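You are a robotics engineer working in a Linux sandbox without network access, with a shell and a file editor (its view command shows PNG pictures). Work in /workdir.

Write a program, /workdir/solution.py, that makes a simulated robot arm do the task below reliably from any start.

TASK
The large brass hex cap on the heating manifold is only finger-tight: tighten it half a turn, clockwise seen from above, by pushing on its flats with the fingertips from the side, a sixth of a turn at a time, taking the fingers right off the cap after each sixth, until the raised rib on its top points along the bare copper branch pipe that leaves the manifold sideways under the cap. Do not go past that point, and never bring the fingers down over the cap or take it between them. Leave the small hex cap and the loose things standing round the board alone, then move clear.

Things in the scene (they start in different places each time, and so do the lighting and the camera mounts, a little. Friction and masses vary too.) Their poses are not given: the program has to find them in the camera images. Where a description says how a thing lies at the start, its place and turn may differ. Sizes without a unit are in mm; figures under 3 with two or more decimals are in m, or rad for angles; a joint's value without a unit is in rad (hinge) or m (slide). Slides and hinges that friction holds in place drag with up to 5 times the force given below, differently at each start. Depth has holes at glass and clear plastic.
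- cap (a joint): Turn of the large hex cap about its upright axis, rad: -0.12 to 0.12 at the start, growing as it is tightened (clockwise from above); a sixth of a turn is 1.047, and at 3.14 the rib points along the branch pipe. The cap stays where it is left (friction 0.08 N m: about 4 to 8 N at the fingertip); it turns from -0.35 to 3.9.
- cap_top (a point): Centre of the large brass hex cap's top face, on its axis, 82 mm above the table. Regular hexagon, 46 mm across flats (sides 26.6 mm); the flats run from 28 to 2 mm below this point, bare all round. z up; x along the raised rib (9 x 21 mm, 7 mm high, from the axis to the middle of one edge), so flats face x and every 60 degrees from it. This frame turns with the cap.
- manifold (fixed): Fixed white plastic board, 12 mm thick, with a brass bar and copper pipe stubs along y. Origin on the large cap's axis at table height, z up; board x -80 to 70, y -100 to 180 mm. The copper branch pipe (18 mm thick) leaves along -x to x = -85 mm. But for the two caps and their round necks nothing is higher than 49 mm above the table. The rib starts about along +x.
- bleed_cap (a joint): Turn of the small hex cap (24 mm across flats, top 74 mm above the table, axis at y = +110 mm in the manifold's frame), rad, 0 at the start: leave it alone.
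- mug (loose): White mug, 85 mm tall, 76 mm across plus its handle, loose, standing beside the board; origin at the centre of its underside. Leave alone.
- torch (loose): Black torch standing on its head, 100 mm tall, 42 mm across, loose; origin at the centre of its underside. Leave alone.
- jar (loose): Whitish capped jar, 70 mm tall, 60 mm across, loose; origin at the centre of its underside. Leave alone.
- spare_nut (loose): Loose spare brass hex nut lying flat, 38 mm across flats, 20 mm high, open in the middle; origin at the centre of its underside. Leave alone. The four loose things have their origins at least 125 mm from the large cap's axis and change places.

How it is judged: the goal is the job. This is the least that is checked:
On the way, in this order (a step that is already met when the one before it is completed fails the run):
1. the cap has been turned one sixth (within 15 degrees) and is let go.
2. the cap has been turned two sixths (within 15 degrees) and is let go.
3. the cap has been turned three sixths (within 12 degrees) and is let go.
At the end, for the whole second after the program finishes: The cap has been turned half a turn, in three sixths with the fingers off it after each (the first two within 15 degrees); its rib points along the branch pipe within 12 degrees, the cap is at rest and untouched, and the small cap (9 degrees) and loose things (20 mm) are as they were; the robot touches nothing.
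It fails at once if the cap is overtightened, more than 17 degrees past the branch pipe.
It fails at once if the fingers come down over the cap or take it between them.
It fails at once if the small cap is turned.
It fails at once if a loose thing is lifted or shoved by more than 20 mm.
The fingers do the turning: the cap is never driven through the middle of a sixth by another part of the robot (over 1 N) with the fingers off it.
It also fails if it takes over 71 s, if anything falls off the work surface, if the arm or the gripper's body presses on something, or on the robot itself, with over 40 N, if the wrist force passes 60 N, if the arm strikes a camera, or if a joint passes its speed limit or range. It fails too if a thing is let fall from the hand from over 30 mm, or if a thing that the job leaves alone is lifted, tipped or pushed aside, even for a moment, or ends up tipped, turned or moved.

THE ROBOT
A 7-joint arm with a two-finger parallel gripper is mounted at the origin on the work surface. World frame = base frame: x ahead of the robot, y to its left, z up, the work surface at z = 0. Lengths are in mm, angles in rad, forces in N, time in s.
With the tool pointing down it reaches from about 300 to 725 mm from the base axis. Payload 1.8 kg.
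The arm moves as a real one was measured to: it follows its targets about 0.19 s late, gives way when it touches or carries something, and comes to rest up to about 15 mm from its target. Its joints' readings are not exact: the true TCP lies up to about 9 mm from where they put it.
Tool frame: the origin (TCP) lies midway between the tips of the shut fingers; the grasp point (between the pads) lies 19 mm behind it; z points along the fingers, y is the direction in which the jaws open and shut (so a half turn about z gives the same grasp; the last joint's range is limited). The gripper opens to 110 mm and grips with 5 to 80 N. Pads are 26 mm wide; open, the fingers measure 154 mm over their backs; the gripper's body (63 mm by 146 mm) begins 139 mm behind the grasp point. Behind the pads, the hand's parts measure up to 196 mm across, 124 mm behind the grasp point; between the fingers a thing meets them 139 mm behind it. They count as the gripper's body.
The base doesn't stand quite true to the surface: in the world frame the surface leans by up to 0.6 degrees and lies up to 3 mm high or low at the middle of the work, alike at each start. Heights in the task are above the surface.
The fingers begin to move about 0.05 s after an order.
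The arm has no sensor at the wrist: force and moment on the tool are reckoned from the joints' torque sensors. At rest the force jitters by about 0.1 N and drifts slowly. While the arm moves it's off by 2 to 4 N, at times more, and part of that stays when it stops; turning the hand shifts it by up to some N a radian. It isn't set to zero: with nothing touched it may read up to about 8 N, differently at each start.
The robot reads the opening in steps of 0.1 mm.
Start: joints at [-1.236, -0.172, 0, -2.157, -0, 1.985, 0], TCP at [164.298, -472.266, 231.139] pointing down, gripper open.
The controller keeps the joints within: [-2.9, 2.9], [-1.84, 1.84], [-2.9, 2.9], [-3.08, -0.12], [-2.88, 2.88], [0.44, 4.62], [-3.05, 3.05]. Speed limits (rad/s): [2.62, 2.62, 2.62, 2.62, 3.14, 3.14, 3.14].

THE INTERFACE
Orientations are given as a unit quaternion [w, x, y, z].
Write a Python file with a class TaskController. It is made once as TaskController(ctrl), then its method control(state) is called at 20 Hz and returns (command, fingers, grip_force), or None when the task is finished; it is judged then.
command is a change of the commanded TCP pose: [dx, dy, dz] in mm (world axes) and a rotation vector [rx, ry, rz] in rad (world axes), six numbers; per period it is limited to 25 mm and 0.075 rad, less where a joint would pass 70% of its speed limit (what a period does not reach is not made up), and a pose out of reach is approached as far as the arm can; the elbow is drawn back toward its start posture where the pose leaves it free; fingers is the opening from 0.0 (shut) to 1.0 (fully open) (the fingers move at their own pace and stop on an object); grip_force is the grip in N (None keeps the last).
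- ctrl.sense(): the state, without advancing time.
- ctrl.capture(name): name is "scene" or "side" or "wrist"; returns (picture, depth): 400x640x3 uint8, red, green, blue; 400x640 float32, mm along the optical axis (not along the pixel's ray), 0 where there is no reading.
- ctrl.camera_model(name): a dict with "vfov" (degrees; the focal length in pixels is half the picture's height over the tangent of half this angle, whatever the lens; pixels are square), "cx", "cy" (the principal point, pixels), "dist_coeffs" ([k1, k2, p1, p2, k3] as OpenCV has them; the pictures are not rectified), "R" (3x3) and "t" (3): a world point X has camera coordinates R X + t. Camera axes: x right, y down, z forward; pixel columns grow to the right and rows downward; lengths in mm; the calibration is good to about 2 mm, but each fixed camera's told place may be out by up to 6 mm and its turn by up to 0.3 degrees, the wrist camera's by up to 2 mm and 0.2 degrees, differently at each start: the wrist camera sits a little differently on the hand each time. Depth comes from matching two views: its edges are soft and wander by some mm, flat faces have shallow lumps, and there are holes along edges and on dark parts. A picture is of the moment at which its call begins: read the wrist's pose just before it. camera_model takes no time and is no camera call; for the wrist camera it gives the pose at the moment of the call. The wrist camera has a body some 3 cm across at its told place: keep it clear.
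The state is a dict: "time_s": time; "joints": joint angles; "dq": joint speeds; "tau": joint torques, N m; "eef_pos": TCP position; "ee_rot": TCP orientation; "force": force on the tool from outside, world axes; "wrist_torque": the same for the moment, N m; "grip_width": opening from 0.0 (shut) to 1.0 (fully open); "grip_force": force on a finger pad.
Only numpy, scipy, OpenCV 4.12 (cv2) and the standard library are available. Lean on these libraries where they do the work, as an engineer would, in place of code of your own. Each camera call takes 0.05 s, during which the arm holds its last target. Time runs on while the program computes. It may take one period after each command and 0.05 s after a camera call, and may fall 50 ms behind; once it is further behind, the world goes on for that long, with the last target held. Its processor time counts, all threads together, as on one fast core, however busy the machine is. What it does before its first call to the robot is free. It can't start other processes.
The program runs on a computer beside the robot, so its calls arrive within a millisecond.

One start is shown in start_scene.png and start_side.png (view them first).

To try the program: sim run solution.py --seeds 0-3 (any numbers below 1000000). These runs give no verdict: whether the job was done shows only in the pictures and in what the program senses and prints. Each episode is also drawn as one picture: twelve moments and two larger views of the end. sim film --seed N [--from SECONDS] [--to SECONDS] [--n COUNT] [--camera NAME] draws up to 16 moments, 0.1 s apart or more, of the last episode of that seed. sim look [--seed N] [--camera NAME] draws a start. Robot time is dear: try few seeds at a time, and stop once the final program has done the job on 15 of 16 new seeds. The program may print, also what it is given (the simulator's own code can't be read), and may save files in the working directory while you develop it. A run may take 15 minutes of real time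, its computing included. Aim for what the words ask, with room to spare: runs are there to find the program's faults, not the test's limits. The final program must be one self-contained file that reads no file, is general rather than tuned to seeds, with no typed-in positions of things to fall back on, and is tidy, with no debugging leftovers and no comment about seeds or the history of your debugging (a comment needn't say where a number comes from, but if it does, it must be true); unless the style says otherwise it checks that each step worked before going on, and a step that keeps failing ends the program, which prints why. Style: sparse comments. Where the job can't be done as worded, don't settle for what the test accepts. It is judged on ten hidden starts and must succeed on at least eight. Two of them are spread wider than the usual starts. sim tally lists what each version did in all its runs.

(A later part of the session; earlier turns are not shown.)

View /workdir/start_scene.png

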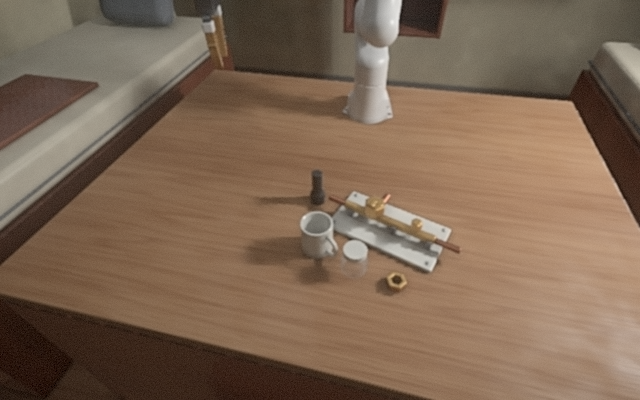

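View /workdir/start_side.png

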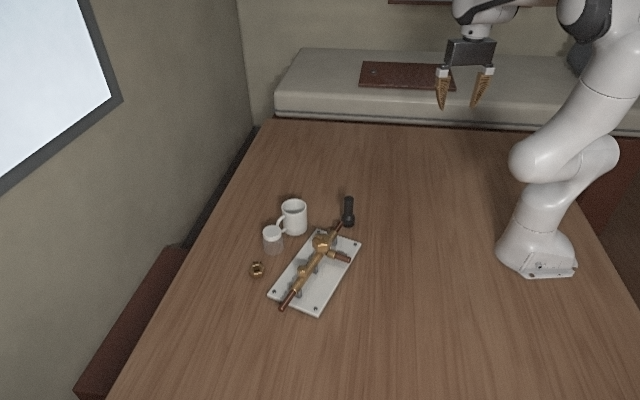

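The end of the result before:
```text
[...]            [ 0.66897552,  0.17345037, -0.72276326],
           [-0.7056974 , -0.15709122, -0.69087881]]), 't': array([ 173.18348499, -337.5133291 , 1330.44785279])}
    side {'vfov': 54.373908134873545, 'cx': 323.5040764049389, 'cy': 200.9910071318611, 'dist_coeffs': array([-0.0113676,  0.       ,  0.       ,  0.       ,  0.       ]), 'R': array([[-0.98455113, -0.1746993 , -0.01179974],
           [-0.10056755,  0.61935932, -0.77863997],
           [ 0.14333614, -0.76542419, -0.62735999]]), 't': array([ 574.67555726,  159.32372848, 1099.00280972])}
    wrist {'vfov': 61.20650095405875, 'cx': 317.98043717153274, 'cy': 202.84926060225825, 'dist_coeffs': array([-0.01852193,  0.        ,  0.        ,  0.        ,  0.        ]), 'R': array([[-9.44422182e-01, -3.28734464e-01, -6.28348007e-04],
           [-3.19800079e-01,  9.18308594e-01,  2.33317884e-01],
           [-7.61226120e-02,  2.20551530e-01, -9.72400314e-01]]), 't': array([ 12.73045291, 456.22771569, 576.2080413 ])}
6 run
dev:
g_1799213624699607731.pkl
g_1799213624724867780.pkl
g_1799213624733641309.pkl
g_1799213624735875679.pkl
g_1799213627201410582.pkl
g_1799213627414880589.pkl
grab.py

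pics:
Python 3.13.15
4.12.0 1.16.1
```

```bash
cd /workdir; cat > dev/v.py <<'E'
import numpy as np,cv2,pickle,glob
rows=[]
def cloud(m,d):
    f=200/np.tan(np.radians(m['vfov'])/2)
    K=np.array([[f,0,m['cx']],[0,f,m['cy']],[0,0,1]])
    uv=np.stack(np.meshgrid(np.arange(640.),np.arange(400.)),-1).reshape(-1,1,2)
    xy=cv2.undistortPoints(uv,K,m['dist_coeffs']).reshape(400,640,2)
    P=np.dstack([xy*d[...,None],d])
    return (P-m['t'])@m['R']
for fn in sorted(glob.glob('dev/g_*.pkl')):
    o=pickle.load(open(fn,'rb')); r=[]
    for n in('scene','side'):
        m,im,d=o[n]; P=cloud(m,d)
        h=cv2.applyColorMap(np.clip((P[...,2]+10)*2.2,0,255).astype(np.uint8),cv2.COLORMAP_TURBO); h[d==0]=0
        sl=np.s_[140:340,230:510] if n=='scene' else np.s_[150:350,170:450]
        r+= [im[...,::-1][sl],h[sl]]
    rows.append(np.hstack(r))
cv2.imwrite('dev/a.png',cv2.resize(np.vstack(rows),None,fx=1.4,fy=1.4))
m,im,d=o['wrist']; h=cv2.applyColorMap(np.clip(d*.5,0,255).astype(np.uint8),cv2.COLORMAP_TURBO); h[d==0]=0
cv2.imwrite('dev/b.png',np.hstack([im[...,::-1],h]))
from scipy.spatial.transform import Rotation as R
st=o['st'];Rt=R.from_quat(st['ee_rot'],scalar_first=True).as_matrix()
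print(Rt, Rt.T@(-m['R'].T@m['t']-st['eef_pos']), Rt.T@m['R'].T)
E
python3 dev/v.py
```

View /workdir/dev/a.png

View /workdir/dev/b.png

```text
[[ 3.28749129e-01 -9.44417069e-01  6.40551453e-04]
 [-9.44415140e-01 -3.28749752e-01 -1.90869581e-03]
 [ 2.01318604e-03  2.25355950e-05 -9.99997973e-01]] [  77.91638776  -12.44210429 -221.71813926] [[-1.74294465e-05 -9.71928825e-01 -2.35275070e-01]
 [ 9.99999788e-01  1.36188561e-04 -6.36680422e-04]
 [ 6.50849828e-04 -2.35275031e-01  9.71928617e-01]]
```

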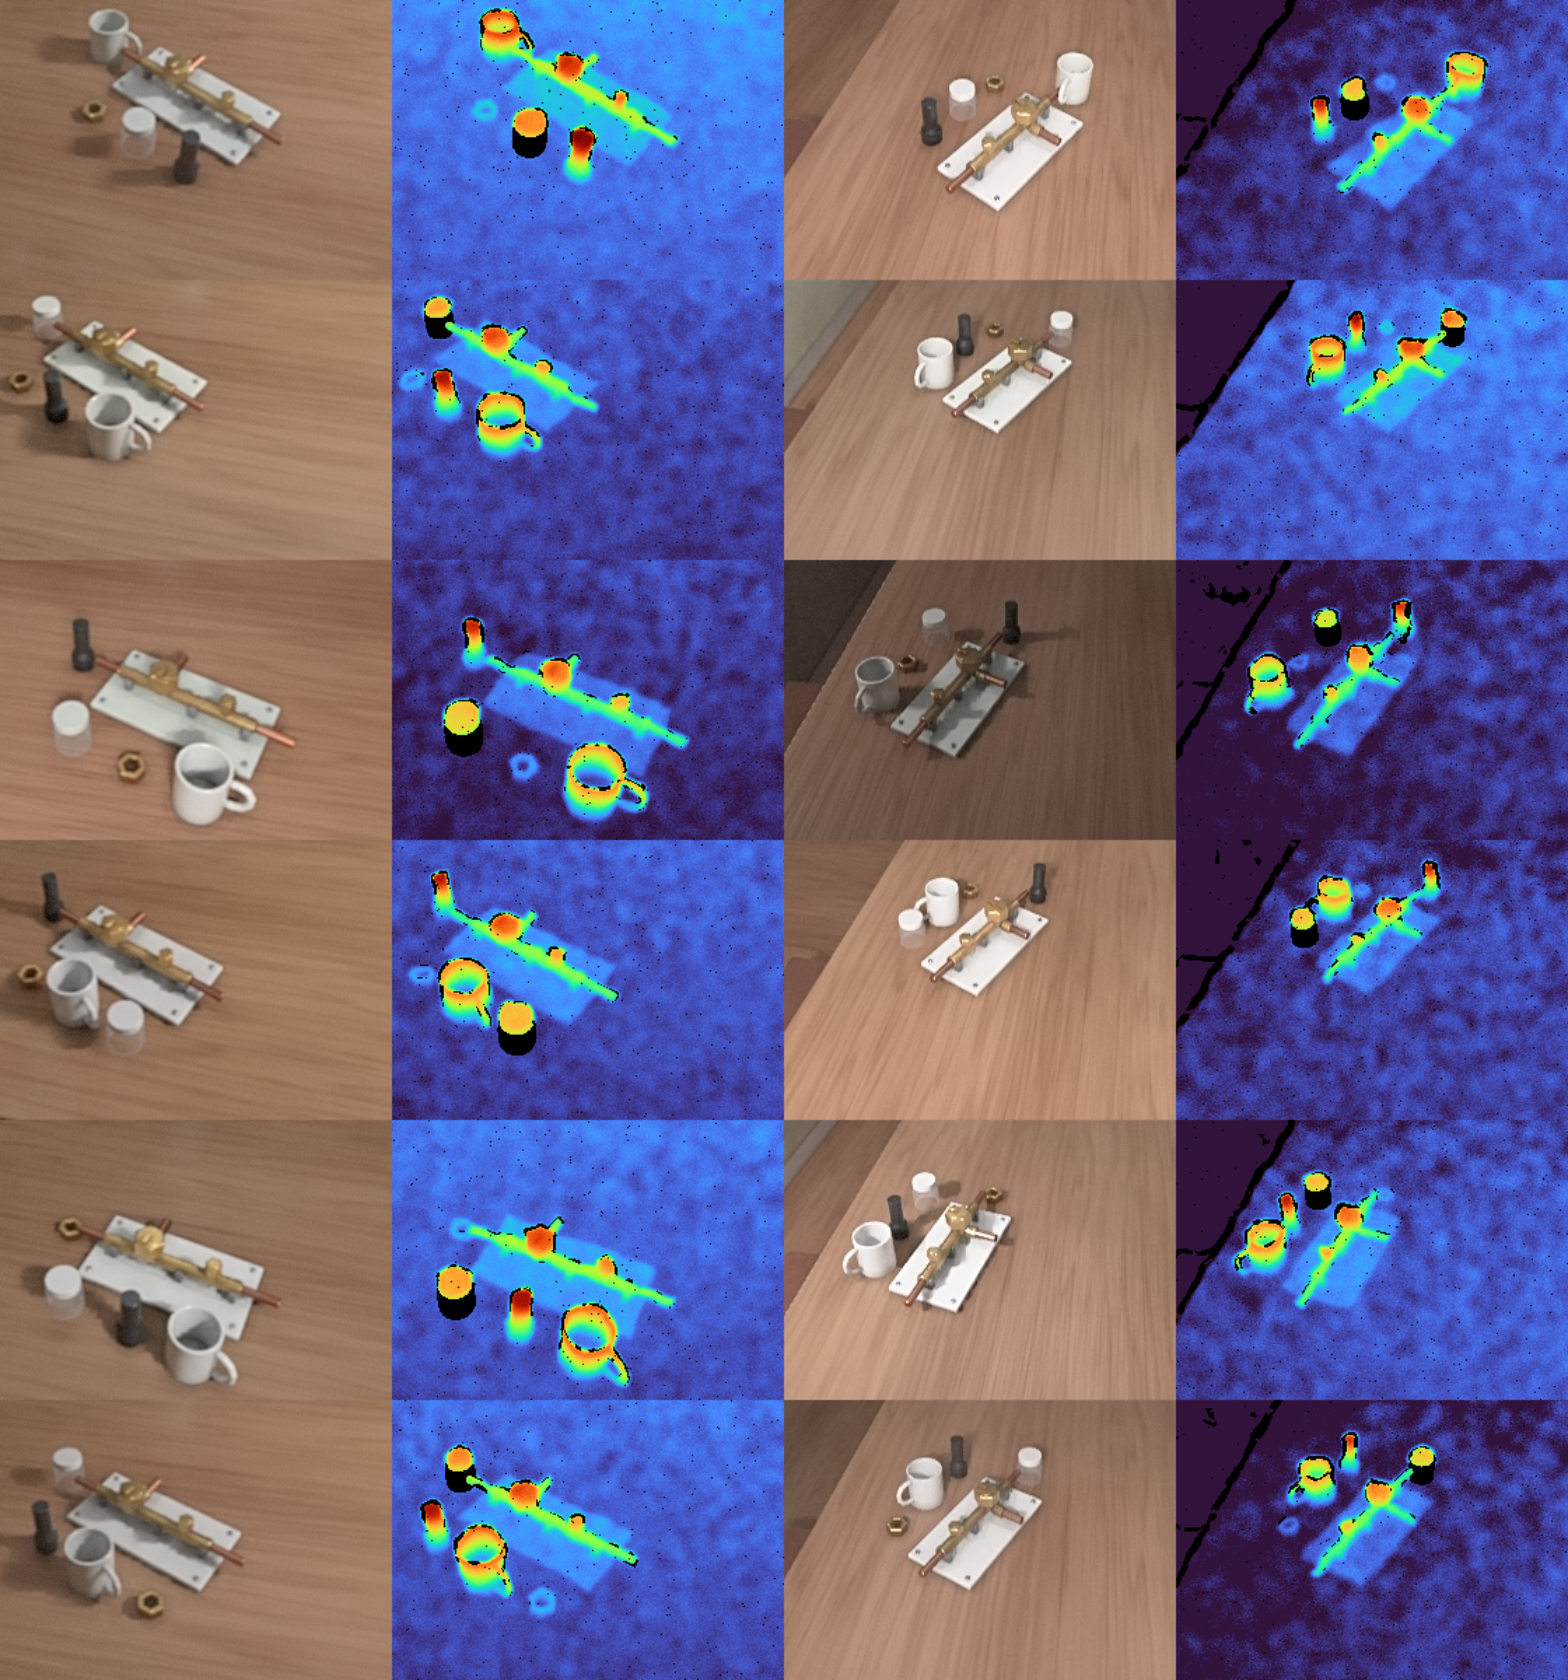

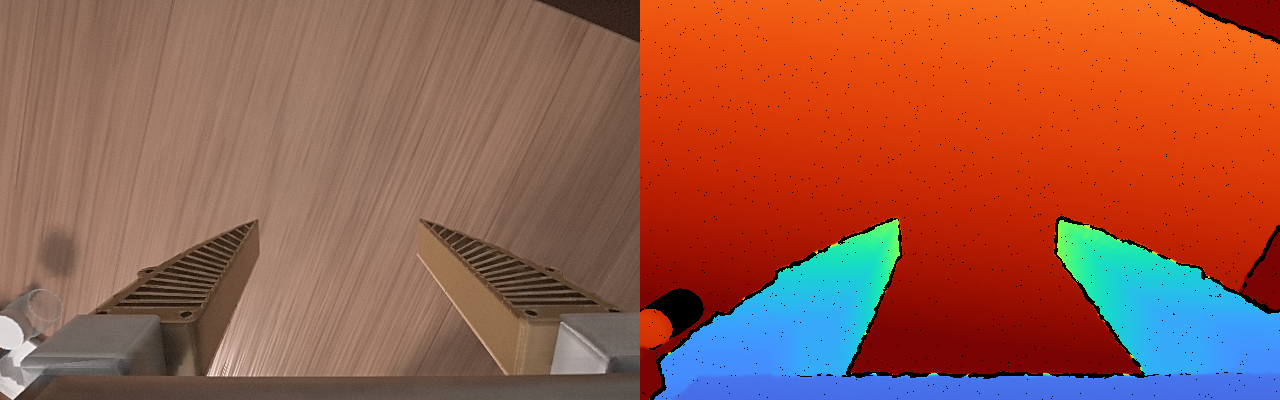

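```bash
cd /workdir; cat > dev/per.py <<'E'
import numpy as np,cv2
from scipy.spatial.transform import Rotation as Rot
def K_of(m):
    f=200/np.tan(np.radians(m['vfov'])/2)
    return np.array([[f,0,m['cx']],[0,f,m['cy']],[0,0,1]])
def cloud(m,d):
    uv=np.stack(np.meshgrid(np.arange(640.),np.arange(400.)),-1).reshape(-1,1,2)
    xy=cv2.undistortPoints(uv,K_of(m),m['dist_coeffs']).reshape(400,640,2)
    P=np.dstack([xy*d[...,None],d])
    return (P-m['t'])@m['R']
def level(P):
    near=P[np.abs(P[:,2])<25][::7]
    A=np.c_[near[:,:2],np.ones(len(near))]
    keep=np.ones(len(A),bool)
    for tol in (8,5,4,4):
        c=np.linalg.lstsq(A[keep],near[keep,2],rcond=None)[0]
        keep=np.abs(A@c-near[:,2])<tol
    return c
CELL=4;LO=np.array([200,-500]);HI=np.array([900,500])
def hmap(views):
    n=(HI-LO)//CELL; H=np.full(n,-99,np.float32)
    for m,im,d in views:
        P=cloud(m,d)[d>0]
        P=P[np.all((P[:,:2]>LO)&(P[:,:2]<HI),1)&(P[:,2]>-25)&(P[:,2]<130)]
        c=level(P); h=P[:,2]-P[:,:2]@c[:2]-c[2]
        ij=((P[:,:2]-LO)/CELL).astype(int)
        np.maximum.at(H,(ij[:,0],ij[:,1]),h)
    return H
def model(x,y):
    h=np.full(x.shape,np.nan)
    h[(x>-76)&(x<66)&(y>-96)&(y<176)]=12
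    h[(abs(x)<22)|((abs(y)<18)&(x<0))|(np.hypot(x,y)<36)]=np.nan
    h[((abs(x)<7)&(y>-95)&(y<175))|((abs(y)<6)&(x<0)&(x>-82))]=43
    h[np.hypot(x,y)<32]=np.nan;h[np.hypot(x,y-110)<20]=np.nan
    h[np.hypot(x,y)<20]=82
    h[np.hypot(x,y-110)<9]=74
    return h
def locate(H):
    g=np.arange(-50,51)*CELL; X,Y=np.meshgrid(g,g,indexing='ij')
    lv={12:(5,1),43:(9,1),82:(9,1),74:(9,.4)}
    like={h:np.exp(-.5*((H-h)/s)**2).astype(np.float32) for h,(s,w) in lv.items()}
    best=(-1,)
    for a in np.radians(np.arange(-180,180,4)):
        M=model(np.cos(a)*X+np.sin(a)*Y,-np.sin(a)*X+np.cos(a)*Y)
        S=sum(cv2.filter2D(like[h],-1,(w*(M==h)/(M==h).sum()).astype(np.float32),borderType=cv2.BORDER_CONSTANT) for h,(s,w) in lv.items())
        ij=np.unravel_index(S.argmax(),S.shape)
        if S[ij]>best[0]: best=(S[ij]/1,LO+(np.array(ij)+.5)*CELL,a)
    return best
if __name__=='__main__':
    import pickle,glob,time
    r=[]
    for fn in sorted(glob.glob('dev/g_*.pkl')):
        o=pickle.load(open(fn,'rb'));t=time.process_time()
        H=hmap([o['scene'],o['side']]); b=locate(H); print(b,np.degrees(b[2]),time.process_time()-t)
        h=cv2.applyColorMap(np.clip((H+10)*2.2,0,255).astype(np.uint8),cv2.COLORMAP_TURBO);h[H<-50]=0
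        ij=((b[1]-LO)/CELL).astype(int); cv2.circle(h,(int(ij[1]),int(ij[0])),8,(255,255,255))
        r.append(h[30:,50:200])
    cv2.imwrite('dev/a.png',cv2.resize(np.vstack([np.hstack(r[:3]),np.hstack(r[3:6])]),None,fx=3,fy=3,interpolation=0))
E
python3 dev/per.py
```

View /workdir/dev/a.png

```text
(np.float32(2.7894258), array([530.,  54.]), np.float64(-0.4886921905584123)) -28.0 1.164602982
(np.float32(2.7187493), array([550., -94.]), np.float64(-0.4886921905584123)) -28.0 1.0401692910000002
(np.float32(2.7739525), array([646.,  54.]), np.float64(-0.3490658503988659)) -20.0 1.027765644
(np.float32(2.7462132), array([618., -58.]), np.float64(-0.4188790204786391)) -24.000000000000004 1.1663927010000004
(np.float32(2.8078973), array([670.,  18.]), np.float64(-0.20943951023931956)) -12.000000000000002 1.1837724539999996
(np.float32(2.7027175), array([590.,   2.]), np.float64(-0.4188790204786391)) -24.000000000000004 1.1099663730000007
```

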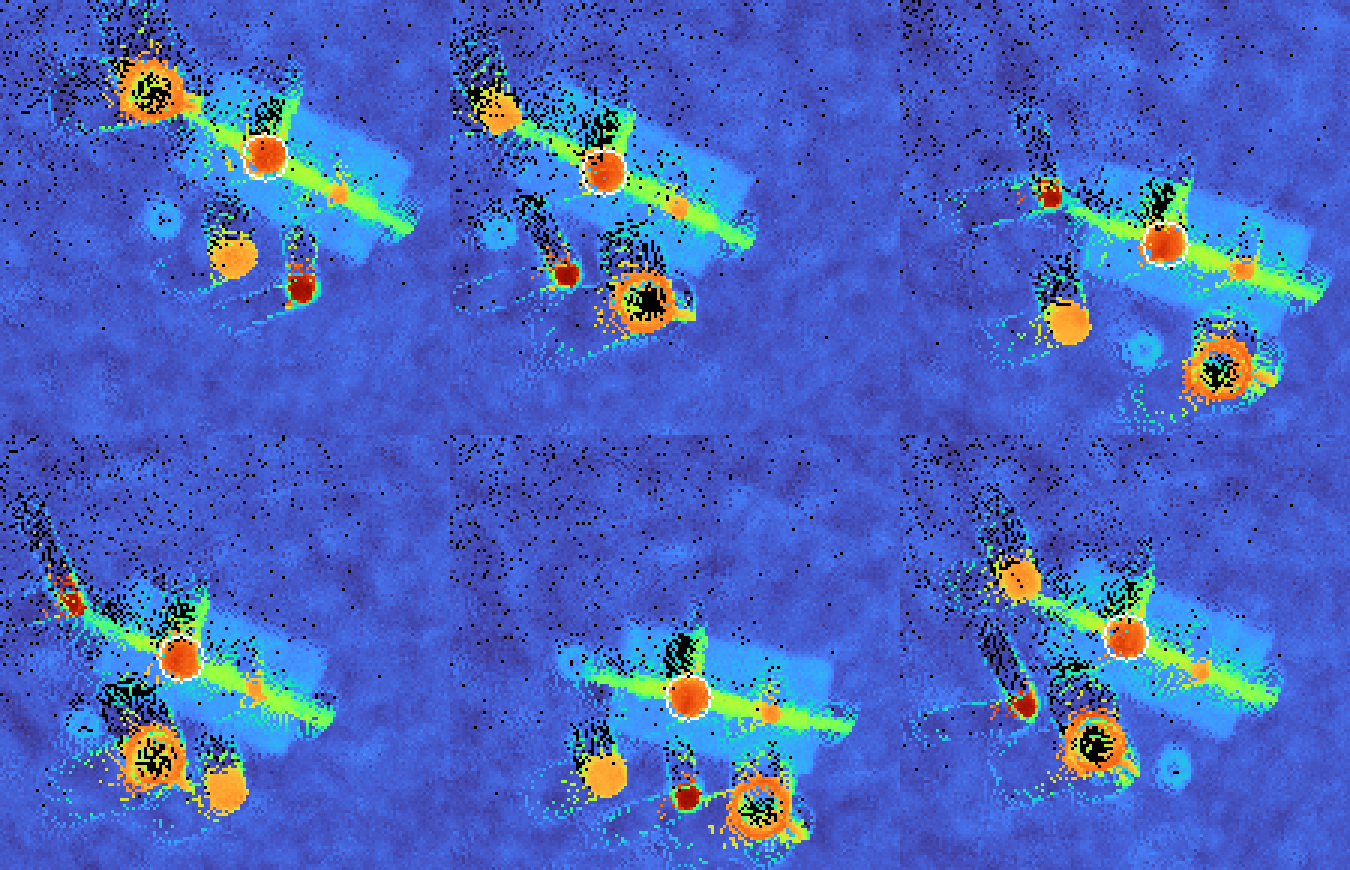

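```bash
cd /workdir; sed '/^if __name__/,$d' dev/per.py > dev/head.py; cat dev/head.py - > dev/e1.py <<'E'
import pickle,time
def Rq(st): return Rot.from_quat(st['ee_rot'],scalar_first=True)
def down(y): return Rot.from_euler('z',y)*Rot.from_euler('x',np.pi)
class TaskController:
    def __init__(s,c):
        s.c=c; s.st=c.sense(); s.p=s.st['eef_pos'].copy(); s.r=Rq(s.st); s.g=s.run(); s.log=[]; s.shots=[]; s.f=0.
    def control(s,st):
        s.st=st; s.log.append((st,s.p.copy(),s.r.as_quat()))
        try: p,r=next(s.g)
        except StopIteration:
            pickle.dump((s.log,s.shots),open('/workdir/dev/e1_%d.pkl'%time.time_ns(),'wb')); return None
        d=np.r_[p-s.p,(r*s.r.inv()).as_rotvec()]; s.p=p.copy(); s.r=r
        return d,s.f,60
    def shot(s,n='wrist'):
        st=s.c.sense(); m=s.c.camera_model(n); im,d=s.c.capture(n); s.shots.append((st,m,im,d)); return m,im,d
    def move(s,p,r,T,w=.8):
        p0=s.p.copy(); r0=s.r; rv=(r*r0.inv()).as_rotvec(); n=int(T*20)
        for i in range(1,n+1):
            u=i/n; u=u*u*(3-2*u)
            yield p0+(p-p0)*u, Rot.from_rotvec(rv*u)*r0
        for i in range(int(w*20)): yield p,r
        print(round(s.st['time_s'],2),p.round(1),(s.st['eef_pos']-p).round(1),np.degrees((Rq(s.st)*r.inv()).as_rotvec()).round(2),s.st['force'].round(1),s.st['joints'].round(2))
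    def run(s):
        _,c,a=locate(hmap([s.shot('scene'),s.shot('side')])); print(c,a)
        e=lambda a:np.array([np.cos(a),np.sin(a)])
        yield from s.move(np.r_[c-55*e(a),200],down(a),3); s.shot()
        yield from s.move(np.r_[c-55*e(a),130],down(a),1); s.shot()
        yield from s.move(np.r_[c-65*e(a),75],down(a),1); s.shot();s.shot();s.shot('side');s.shot('scene')
        yield from s.move(np.r_[c-65*e(a-.5),75],down(a-.5),1); s.shot()
        yield from s.move(np.r_[c-65*e(a-1),75],down(a-1),1); s.shot()
        for dd in ([3,0,0],[3,0,0],[-3,0,0],[-3,0,0],[0,3,0],[0,3,0],[0,-3,0],[0,-3,0],[0,0,3],[0,0,3]):
            yield from s.move(s.p+dd,s.r,.2,.6)
        yield from s.move(s.p+[0,0,100],s.r,1); s.shot()
        s.f=1.
        yield from s.move(s.p+[-60,0,40],s.r,1); s.shot()
E
sim run dev/e1.py --seeds 0; ls pics
```

```text
seed 0: ran (25.32 s, 0.82 s of it while the program computed)
  peaks (forces smoothed over 0.04 s; joint_speed as a share of its limit): {'wrist_N': 0.86, 'joint_speed': 0.25}
  printed:
    [530.  54.] -0.4886921905584123
    4.72 [481.4  79.8 200. ] [-5.6  0.9  0.2] [0.64 0.64 0.42] [-3.5  2.3 -5.1] [-0.25 -0.21  0.39 -2.26  0.1   2.05  0.57]
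    6.58 [481.4  79.8 130. ] [-1.4  2.4  1.7] [0.8  0.98 0.41] [-2.5  2.1 -4.4] [-0.06 -0.1   0.22 -2.34  0.05  2.23  0.61]
    8.43 [472.6  84.5  75. ] [-1.1  2.1  1.6] [0.72 1.   0.35] [-1.8  2.8 -4.1] [ 0.05 -0.03  0.12 -2.42  0.03  2.38  0.64]
    10.43 [494.3 108.3  75. ] [-4.   1.   0.5] [0.75 0.4  0.39] [-0.5  1.8 -3.1] [ 0.13  0.03  0.08 -2.35  0.02  2.38  1.18]
    12.28 [524.7 118.8  75. ] [ 0.5  2.3 -0.8] [ 1.04 -0.6   0.43] [ 3.4  2.2 -4.8] [ 0.18  0.11  0.04 -2.25  0.02  2.38  1.69]
    13.12 [527.7 118.8  75. ] [ 0.8  2.3 -0.7] [ 1.03 -0.74  0.37] [ 3.8  2.6 -4.2] [ 0.19  0.12  0.03 -2.24  0.02  2.38  1.69]
    13.93 [530.7 118.8  75. ] [ 1.2  2.4 -0.7] [ 1.03 -0.83  0.31] [ 2.2  2.5 -4.1] [ 0.19  0.13  0.02 -2.23  0.02  2.38  1.69]
    14.72 [527.7 118.8  75. ] [ 3.8  2.8 -0.8] [ 1.   -0.77  0.37] [ 2.1  2.3 -4.4] [ 0.2   0.13  0.02 -2.23  0.02  2.38  1.69]
    15.53 [524.7 118.8  75. ] [ 6.2  3.2 -1. ] [ 0.97 -0.7   0.43] [ 1.8  1.7 -4.3] [ 0.2   0.13  0.02 -2.23  0.02  2.38  1.69]
    16.32 [524.7 121.8  75. ] [ 5.6  3.2 -0.9] [ 0.97 -0.7   0.46] [ 1.9  2.7 -4.2] [ 0.21  0.13  0.02 -2.23  0.02  2.38  1.69]
    17.12 [524.7 124.8  75. ] [ 4.9  3.1 -1. ] [ 0.97 -0.7   0.47] [ 2.7  2.3 -5.1] [ 0.21  0.13  0.02 -2.23  0.02  2.38  1.7 ]
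    17.93 [524.7 121.8  75. ] [ 5.5  3.3 -1. ] [ 0.93 -0.71  0.19] [ 1.7  1.3 -6.6] [ 0.21  0.13  0.01 -2.23  0.02  2.38  1.7 ]
    18.73 [524.7 118.8  75. ] [ 6.1  3.9 -1. ] [ 0.9  -0.71 -0.06] [ 2.2  1.  -5.8] [ 0.21  0.13  0.01 -2.23  0.02  2.38  1.7 ]
    19.52 [524.7 118.8  78. ] [ 5.6  3.8 -4.1] [ 0.88 -0.63 -0.06] [ 3.2  0.8 -5.8] [ 0.21  0.13  0.01 -2.23  0.02  2.38  1.7 ]
    20.32 [524.7 118.8  81. ] [ 5.1  3.7 -6.7] [ 0.87 -0.56 -0.05] [ 3.3  1.6 -5.3] [ 0.21  0.13  0.01 -2.23  0.02  2.37  1.7 ]
    22.12 [524.7 118.8 181. ] [ 5.4  4.4 -2.9] [ 0.95 -0.62  0.11] [ 3.5  3.8 -6.3] [ 0.21 -0.01  0.01 -2.12  0.02  2.12  1.7 ]
    23.98 [464.7 118.8 221. ] [ 9.1  2.3 -2. ] [ 0.78 -0.14  0.5 ] [ 3.3  1.7 -4.6] [ 0.23 -0.2   0.01 -2.22  0.02  2.03  1.71]
seed 0 drawn, picture: /workdir/pics/film_7_0.png
1 run
film_7_0.png
```

```bash
cd /workdir; cat > dev/v2.py <<'E'
import sys;sys.path.insert(0,'dev')
from per import *
import pickle,glob
log,shots=pickle.load(open(sorted(glob.glob('dev/e1_*.pkl'))[-1],'rb'))
r=[]
for i in (2,3,4,8,9,11):
    st,m,im,d=shots[i]; P=cloud(m,d)
    h=cv2.applyColorMap(np.clip((P[...,2]+10)*2.2,0,255).astype(np.uint8),cv2.COLORMAP_TURBO); h[d==0]=0
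    r.append(np.hstack([im[...,::-1],h]))
cv2.imwrite('dev/a.png',np.vstack(r[:4]))
st,m,im,d=shots[4]; P=cloud(m,d)
h=cv2.applyColorMap(np.clip((P[...,2]-50)*5,0,255).astype(np.uint8),cv2.COLORMAP_TURBO); h[d==0]=0
sl=np.s_[60:330,240:440]
cv2.imwrite('dev/b.png',cv2.resize(np.hstack([im[...,::-1][sl],h[sl]]),None,fx=4,fy=4,interpolation=cv2.INTER_CUBIC))
for i in (4,11):
    st,m,im,d=shots[i]; P=cloud(m,d)[d>0]
    T=(P-st['eef_pos'])@Rot.from_quat(st['ee_rot'],scalar_first=True).as_matrix()
    T=T[(abs(T[:,0])<25)&(T[:,1]<(30 if i==4 else 90))&(T[:,1]>(-30 if i==4 else 30))]
    for z in range(4,-100,-4):
        q=T[(abs(T[:,2]-z)<2)]
        if len(q)>3: print(i,z,len(q),np.percentile(q[:,0],[2,50,98]).round(1),np.percentile(q[:,1],[1,50,99]).round(1))
E
python3 dev/v2.py
```

View /workdir/dev/a.png

View /workdir/dev/b.png

View /workdir/pics/film_7_0.png

```text
4 4 9 [ 6.8  9.  10. ] [-4.7  0.6 10.2]
4 0 15 [ 0.2  9.  10.7] [-17.3   1.8  22.7]
4 -4 22 [ 2.4 10.4 11.7] [-7.1  3.9 24.1]
4 -8 38 [ 8.7 11.3 12.2] [-6.7  2.  13.1]
4 -12 51 [ 4.1 11.1 12.2] [-14.6   2.4  21.7]
4 -16 81 [-3.2 11.1 12.2] [-28.3   1.5  17.7]
4 -20 94 [ 5.1 10.9 12.2] [-20.2   0.5  15.7]
4 -24 107 [ 7.9 10.8 12.1] [-13.1   2.1  21.3]
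4 -28 111 [ 7.5 10.6 12.1] [-19.1   1.4  22.1]
4 -32 135 [ 8.6 11.  12.1] [-20.9   1.6  21. ]
4 -36 149 [ 8.8 11.  12.1] [-21.3   2.5  26.5]
4 -40 176 [ 7.2 11.  12.2] [-25.9   1.3  23.2]
4 -44 206 [ 9.3 11.2 12.5] [-20.8   2.2  28. ]
4 -48 235 [10.  11.2 12.7] [-22.4   0.5  25.7]
4 -52 262 [ 9.8 11.1 12.7] [-25.7   0.8  26.7]
4 -56 275 [10.2 11.2 12.4] [-25.7   3.   27.9]
4 -60 304 [10.3 11.2 12.3] [-26.4   1.8  28.5]
4 -64 347 [10.2 11.2 12.3] [-26.3   3.3  29.1]
4 -68 367 [10.1 11.2 12.2] [-28.   -1.3  29.3]
4 -72 342 [10.3 11.3 12.1] [-27.7  -3.7  29.3]
4 -76 446 [10.4 11.4 12.3] [-28.6  -0.4  29.4]
4 -80 529 [10.2 11.4 12.1] [-28.8   0.2  29.5]
4 -84 552 [10.2 11.3 12.2] [-29.6  -0.5  29.3]
4 -88 553 [10.3 11.3 12.1] [-29.4  -1.9  29.1]
4 -92 596 [10.4 11.3 12.1] [-29.3  -0.1  29.6]
4 -96 634 [10.3 11.3 12.3] [-29.5   3.   29. ]
11 4 19 [-17.7   0.1   8.5] [59.2 60.2 81.4]
11 0 20 [-19.3   1.3   9. ] [57.7 59.  66.3]
11 -4 27 [-17.9  -1.5  10.4] [57.2 58.1 78.8]
11 -8 62 [-16.6   2.1  11. ] [56.3 57.5 72. ]
11 -12 93 [-15.6   1.7  11. ] [56.2 57.3 70.7]
11 -16 124 [-17.6   4.7  11.2] [56.3 57.5 76.4]
11 -20 109 [-15.9   4.5  11.3] [56.3 57.7 82.3]
11 -24 146 [-15.    6.8  11.7] [56.  57.7 79.9]
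11 -28 139 [-18.8   7.7  11.8] [56.1 57.6 84.9]
11 -32 150 [-14.6   8.1  11.8] [56.  57.4 85.1]
11 -36 164 [-18.8   8.1  11.6] [56.  57.4 81. ]
11 -40 219 [-11.8   9.   11.6] [56.1 59.3 79.6]
11 -44 198 [-17.2   8.6  11.7] [56.  57.2 83.9]
11 -48 243 [-14.6   9.3  11.8] [55.9 57.9 82.9]
11 -52 238 [-12.1   9.1  11.8] [55.9 57.5 84.6]
11 -56 256 [-15.8   9.5  11.6] [55.6 58.4 86.9]
11 -60 311 [-13.3   9.7  11.8] [55.7 58.5 85.3]
11 -64 323 [-12.    9.9  11.9] [55.9 58.  87.4]
11 -68 379 [-15.7  10.1  11.7] [56.3 59.2 87.4]
11 -72 380 [-14.9  10.2  11.8] [56.4 60.  87.4]
11 -76 433 [-12.7  10.3  11.9] [56.3 61.6 88.2]
11 -80 417 [-12.3  10.4  12. ] [56.4 59.6 88.8]
11 -84 513 [-11.6  10.7  12.2] [56.6 62.7 89.3]
11 -88 552 [-13.1  10.6  12.1] [56.3 63.7 89.1]
11 -92 552 [-12.4  10.6  12.1] [56.1 62.4 89.3]
11 -96 620 [-12.   10.3  12.1] [55.6 59.3 89. ]
```

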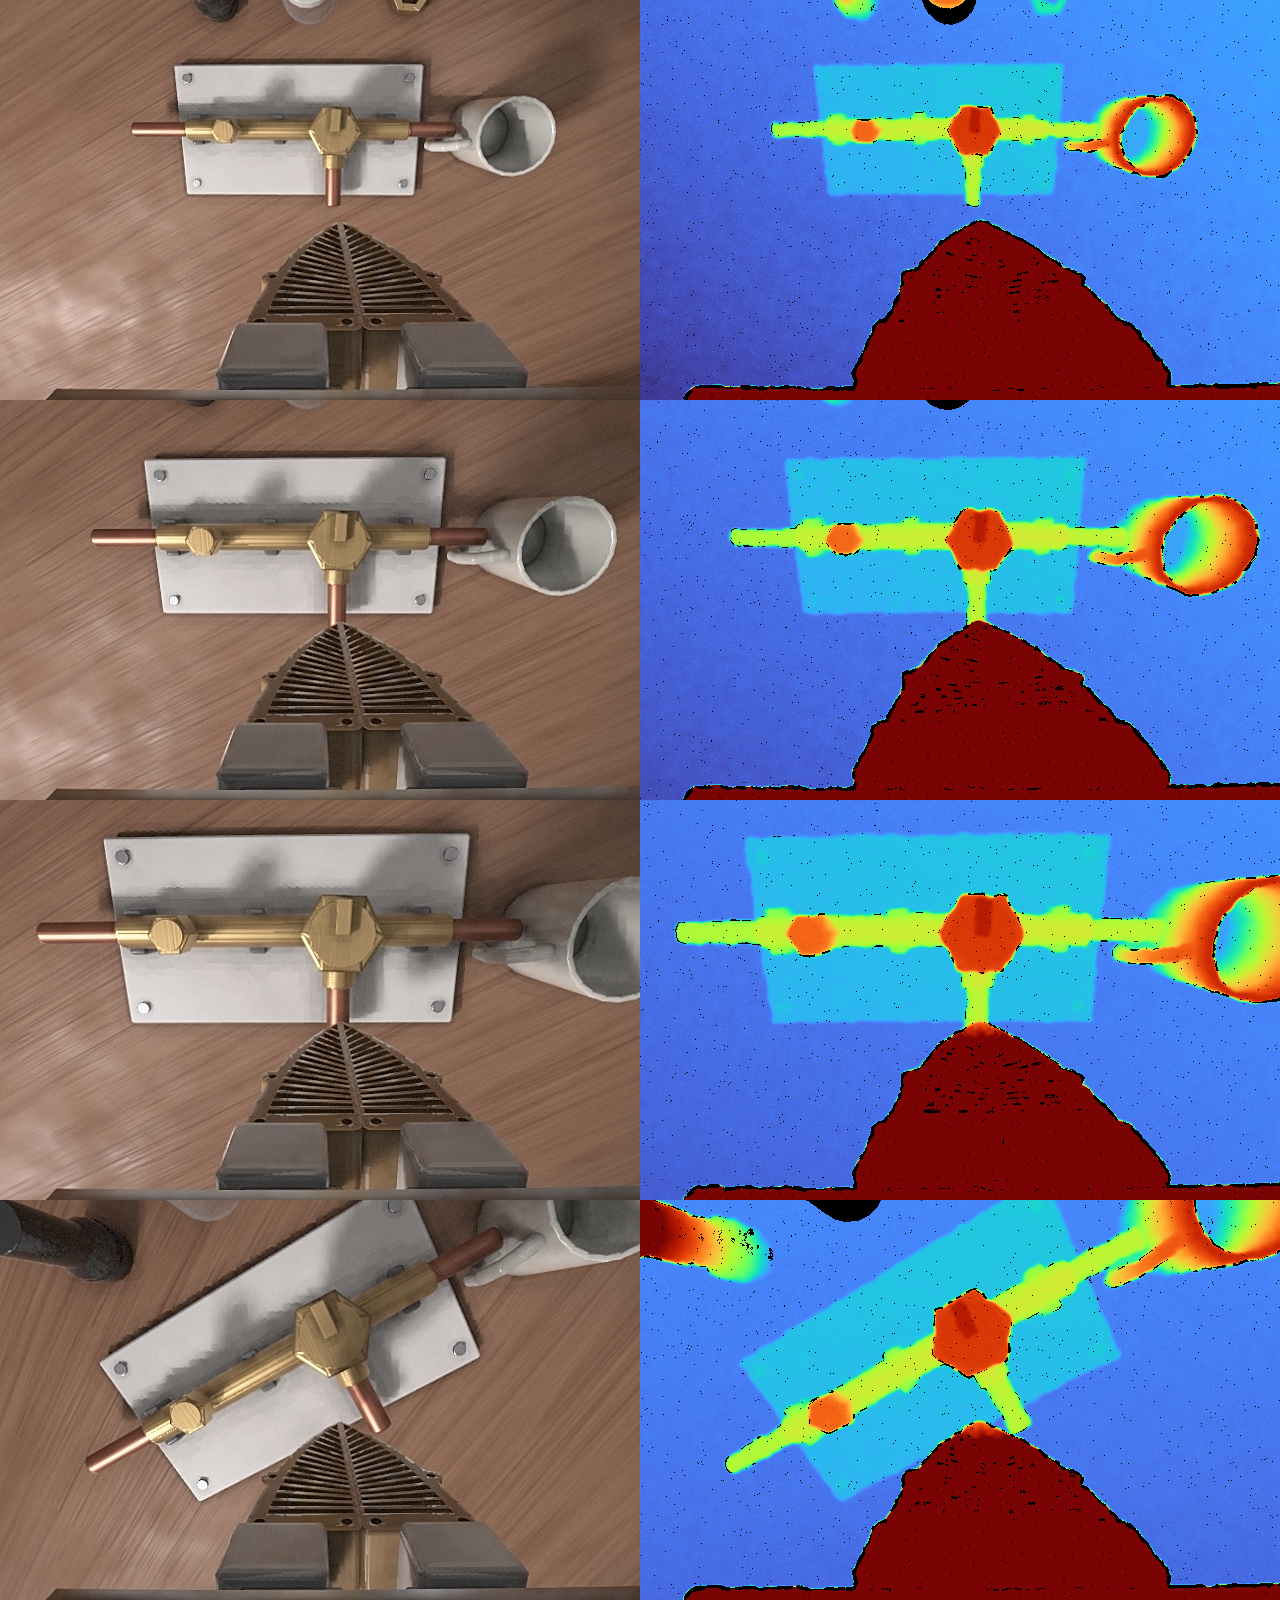

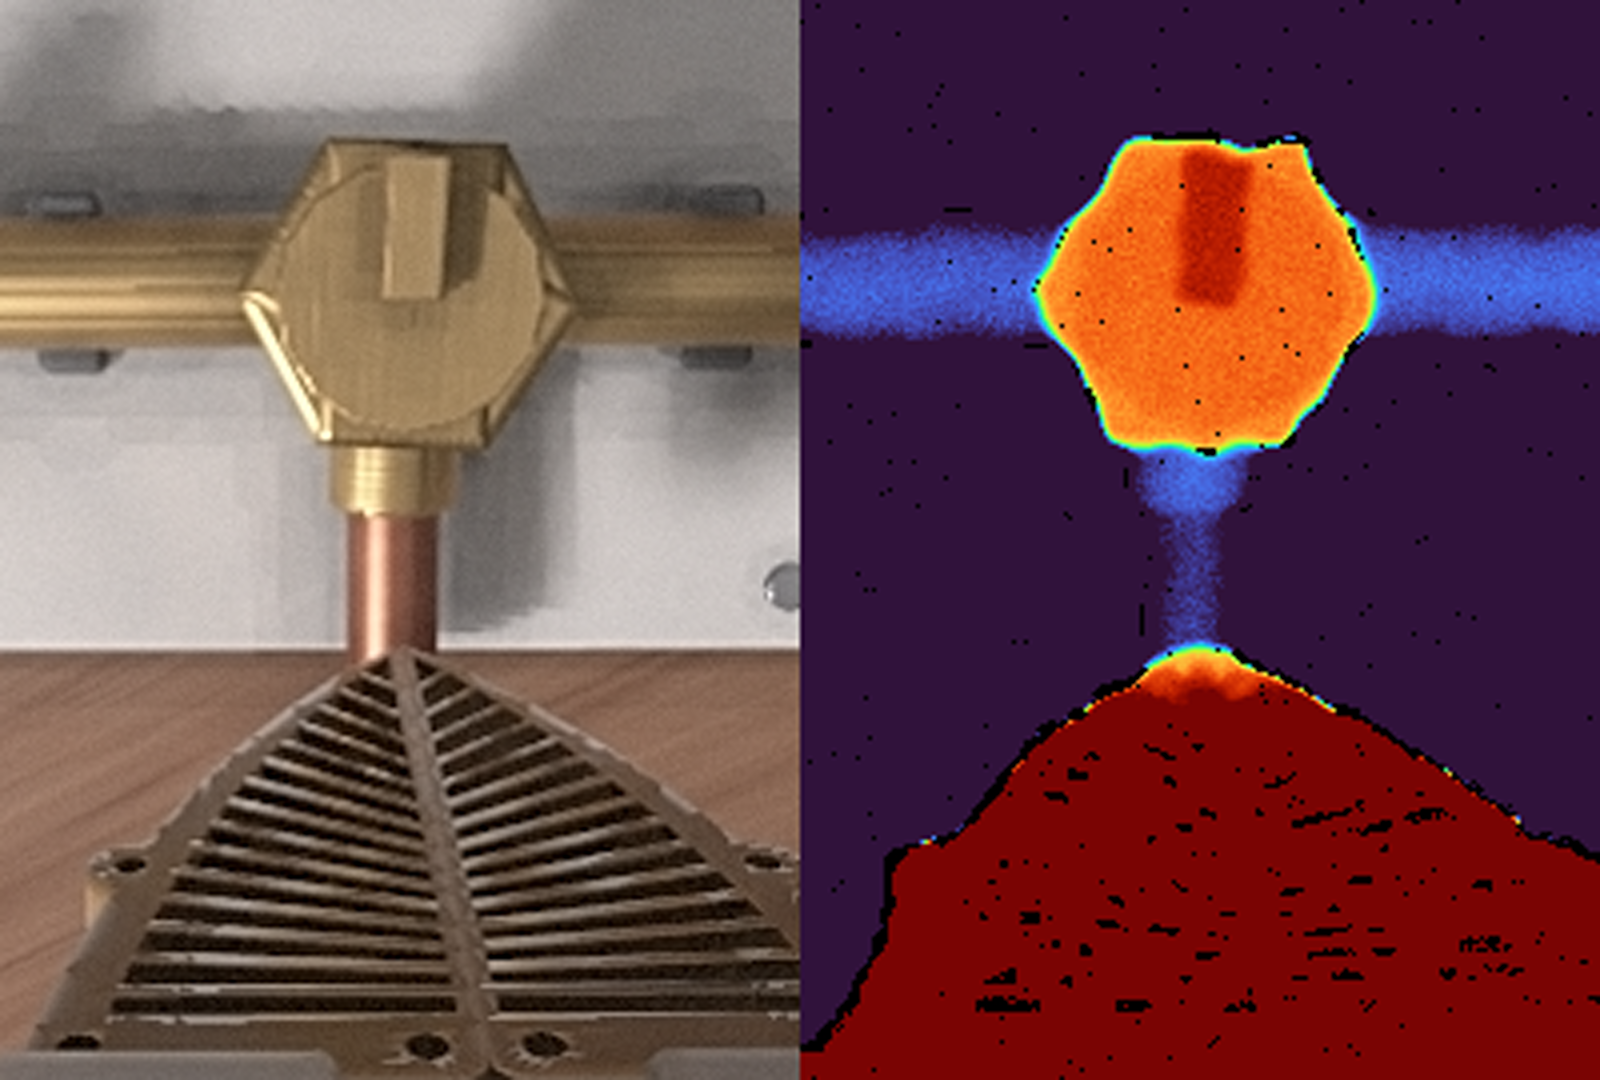

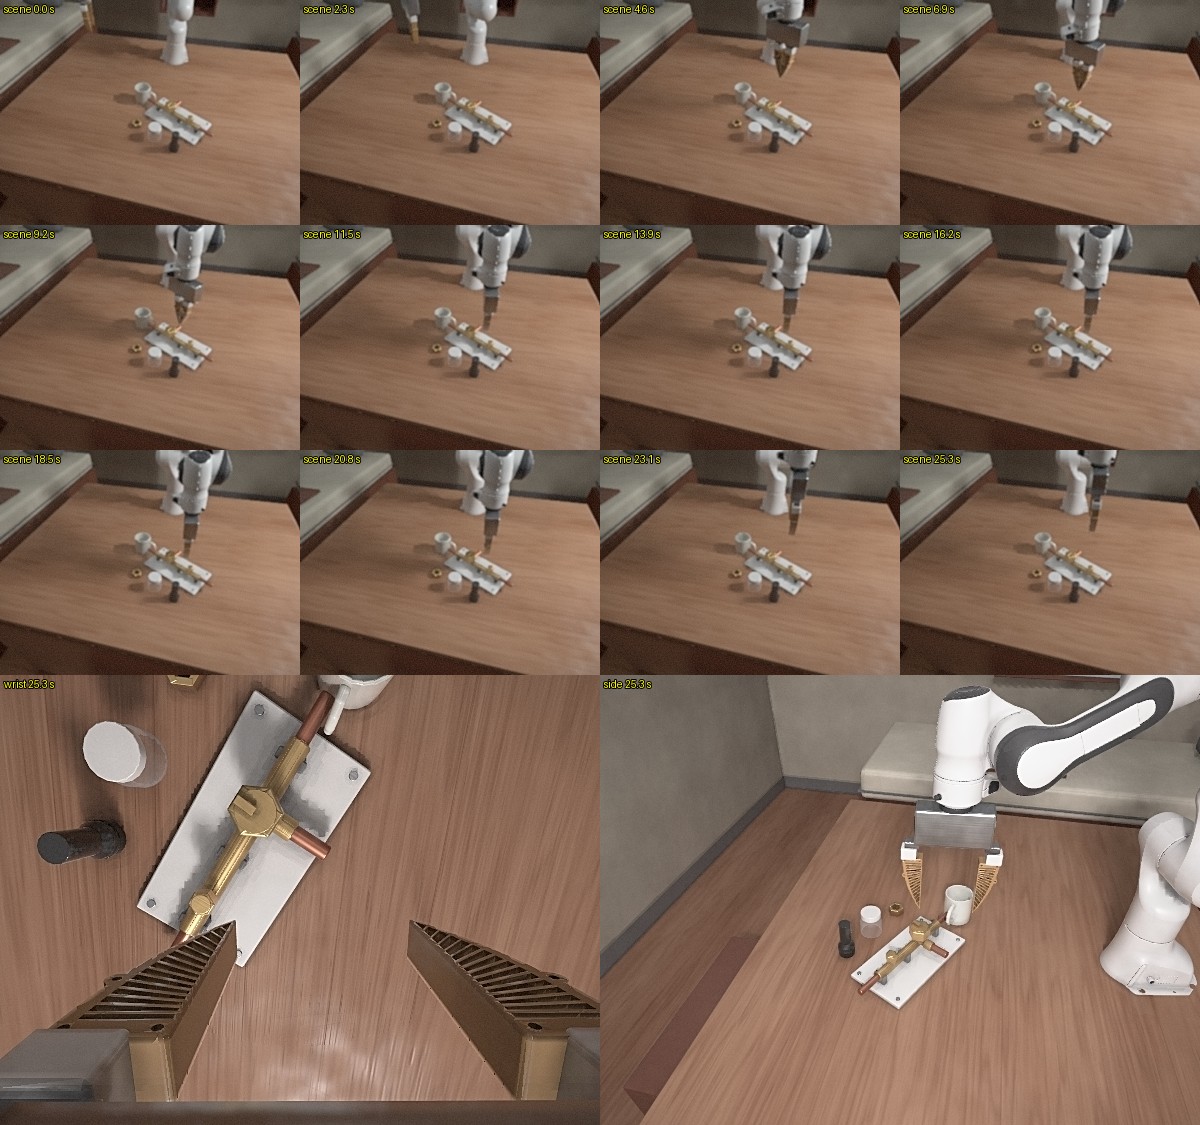

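```bash
cd /workdir; cat > dev/v3.py <<'E'
import sys;sys.path.insert(0,'dev')
from per import *
import pickle,glob,time
from scipy.optimize import least_squares
log,shots=pickle.load(open(sorted(glob.glob('dev/e1_*.pkl'))[-1],'rb'))
for i in (2,3,4,5,8,9,10):
    st,m,im,d=shots[i]; P=cloud(m,d); c=np.array([530,54.])
    r=np.linalg.norm(P[...,:2]-c,axis=-1)
    top=np.median(P[...,2][(r<18)&(d>0)&(P[...,2]>60)])
    Pm=cloud(m,cv2.medianBlur(d,5))
    mask=((abs(Pm[...,2]-top)<12)&(np.linalg.norm(Pm[...,:2]-c,axis=-1)<40)).astype(np.uint8)
    cs=max(cv2.findContours(mask,cv2.RETR_EXTERNAL,cv2.CHAIN_APPROX_NONE)[0],key=len)[:,0]
    E=Pm[cs[:,1],cs[:,0],:2]
    def res(p):
        A=p[2]+np.arange(6)*np.pi/3
        return ((E-p[:2])@np.array([np.cos(A),np.sin(A)])).max(1)-p[3]
    f=least_squares(res,[*E.mean(0),-.5,23],loss='soft_l1')
    rib=P[(P[...,2]>top+4)&(P[...,2]<top+12)&(np.linalg.norm(P[...,:2]-f.x[:2],axis=-1)<23)&(d>0)][:,:2].mean(0)-f.x[:2]
    q=(P[...,:2]-f.x[:2])@np.array([[np.cos(-.49),-np.sin(-.49)],[np.sin(-.49),np.cos(-.49)]])
    B=P[(abs(q[...,0])<25)&(q[...,1]>-75)&(q[...,1]<175)&(abs(q[...,1])>30)&(P[...,2]>top-48)&(P[...,2]<top-28)&(d>0)][:,:2]
    l=cv2.fitLine(B.astype(np.float32),cv2.DIST_L2,0,.01,.01).ravel()
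    print(i,round(top,1),f.x[[0,1,3]].round(1),np.degrees(f.x[2]).round(1),f.fun.std().round(2),'rib',np.degrees(np.arctan2(rib[1],rib[0])).round(1),np.hypot(*rib).round(1),'bar',np.degrees(np.arctan2(-l[0],l[1])).round(1))
# finger face rectified
st,m,im,d=shots[2]; Rt=Rot.from_quat(st['ee_rot'],scalar_first=True).as_matrix()
Y,Z=np.meshgrid(np.arange(-40,40,.1),np.arange(-60,10,.1))
W=np.dstack([Y*0+11.2,Y,Z]).reshape(-1,3)@Rt.T+st['eef_pos']
uv=cv2.projectPoints(W,cv2.Rodrigues(m['R'])[0],m['t'],K_of(m),m['dist_coeffs'])[0].reshape(*Y.shape,2).astype(np.float32)
o=cv2.remap(im[...,::-1].copy(),uv,None,cv2.INTER_CUBIC); o[::100]=(0,255,0); o[:,::100]=(0,255,0)
cv2.imwrite('dev/a.png',o)
E
python3 dev/v3.py
```

View /workdir/dev/a.png

```text
2 90.0 [534.1  47.4  22.3] -29.7 0.62 rib -25.3 9.7 bar -27.5
3 89.9 [533.4  50.2  22.7] -30.7 0.79 rib -25.4 10.6 bar -27.3
4 90.1 [532.9  52.1  22.9] -29.2 0.69 rib -25.4 10.4 bar -27.2
5 90.1 [533.   52.4  23.1] -28.9 0.69 rib -26.3 10.5 bar -27.2
8 90.3 [532.8  53.7  23.1] -29.7 0.72 rib -29.0 10.4 bar -27.3
9 90.1 [533.2  55.3  23.2] -28.5 0.7 rib -31.8 11.1 bar -27.3
10 90.4 [535.2  51.2  22.4] -32.4 1.06 rib -29.2 10.2 bar -27.6
```

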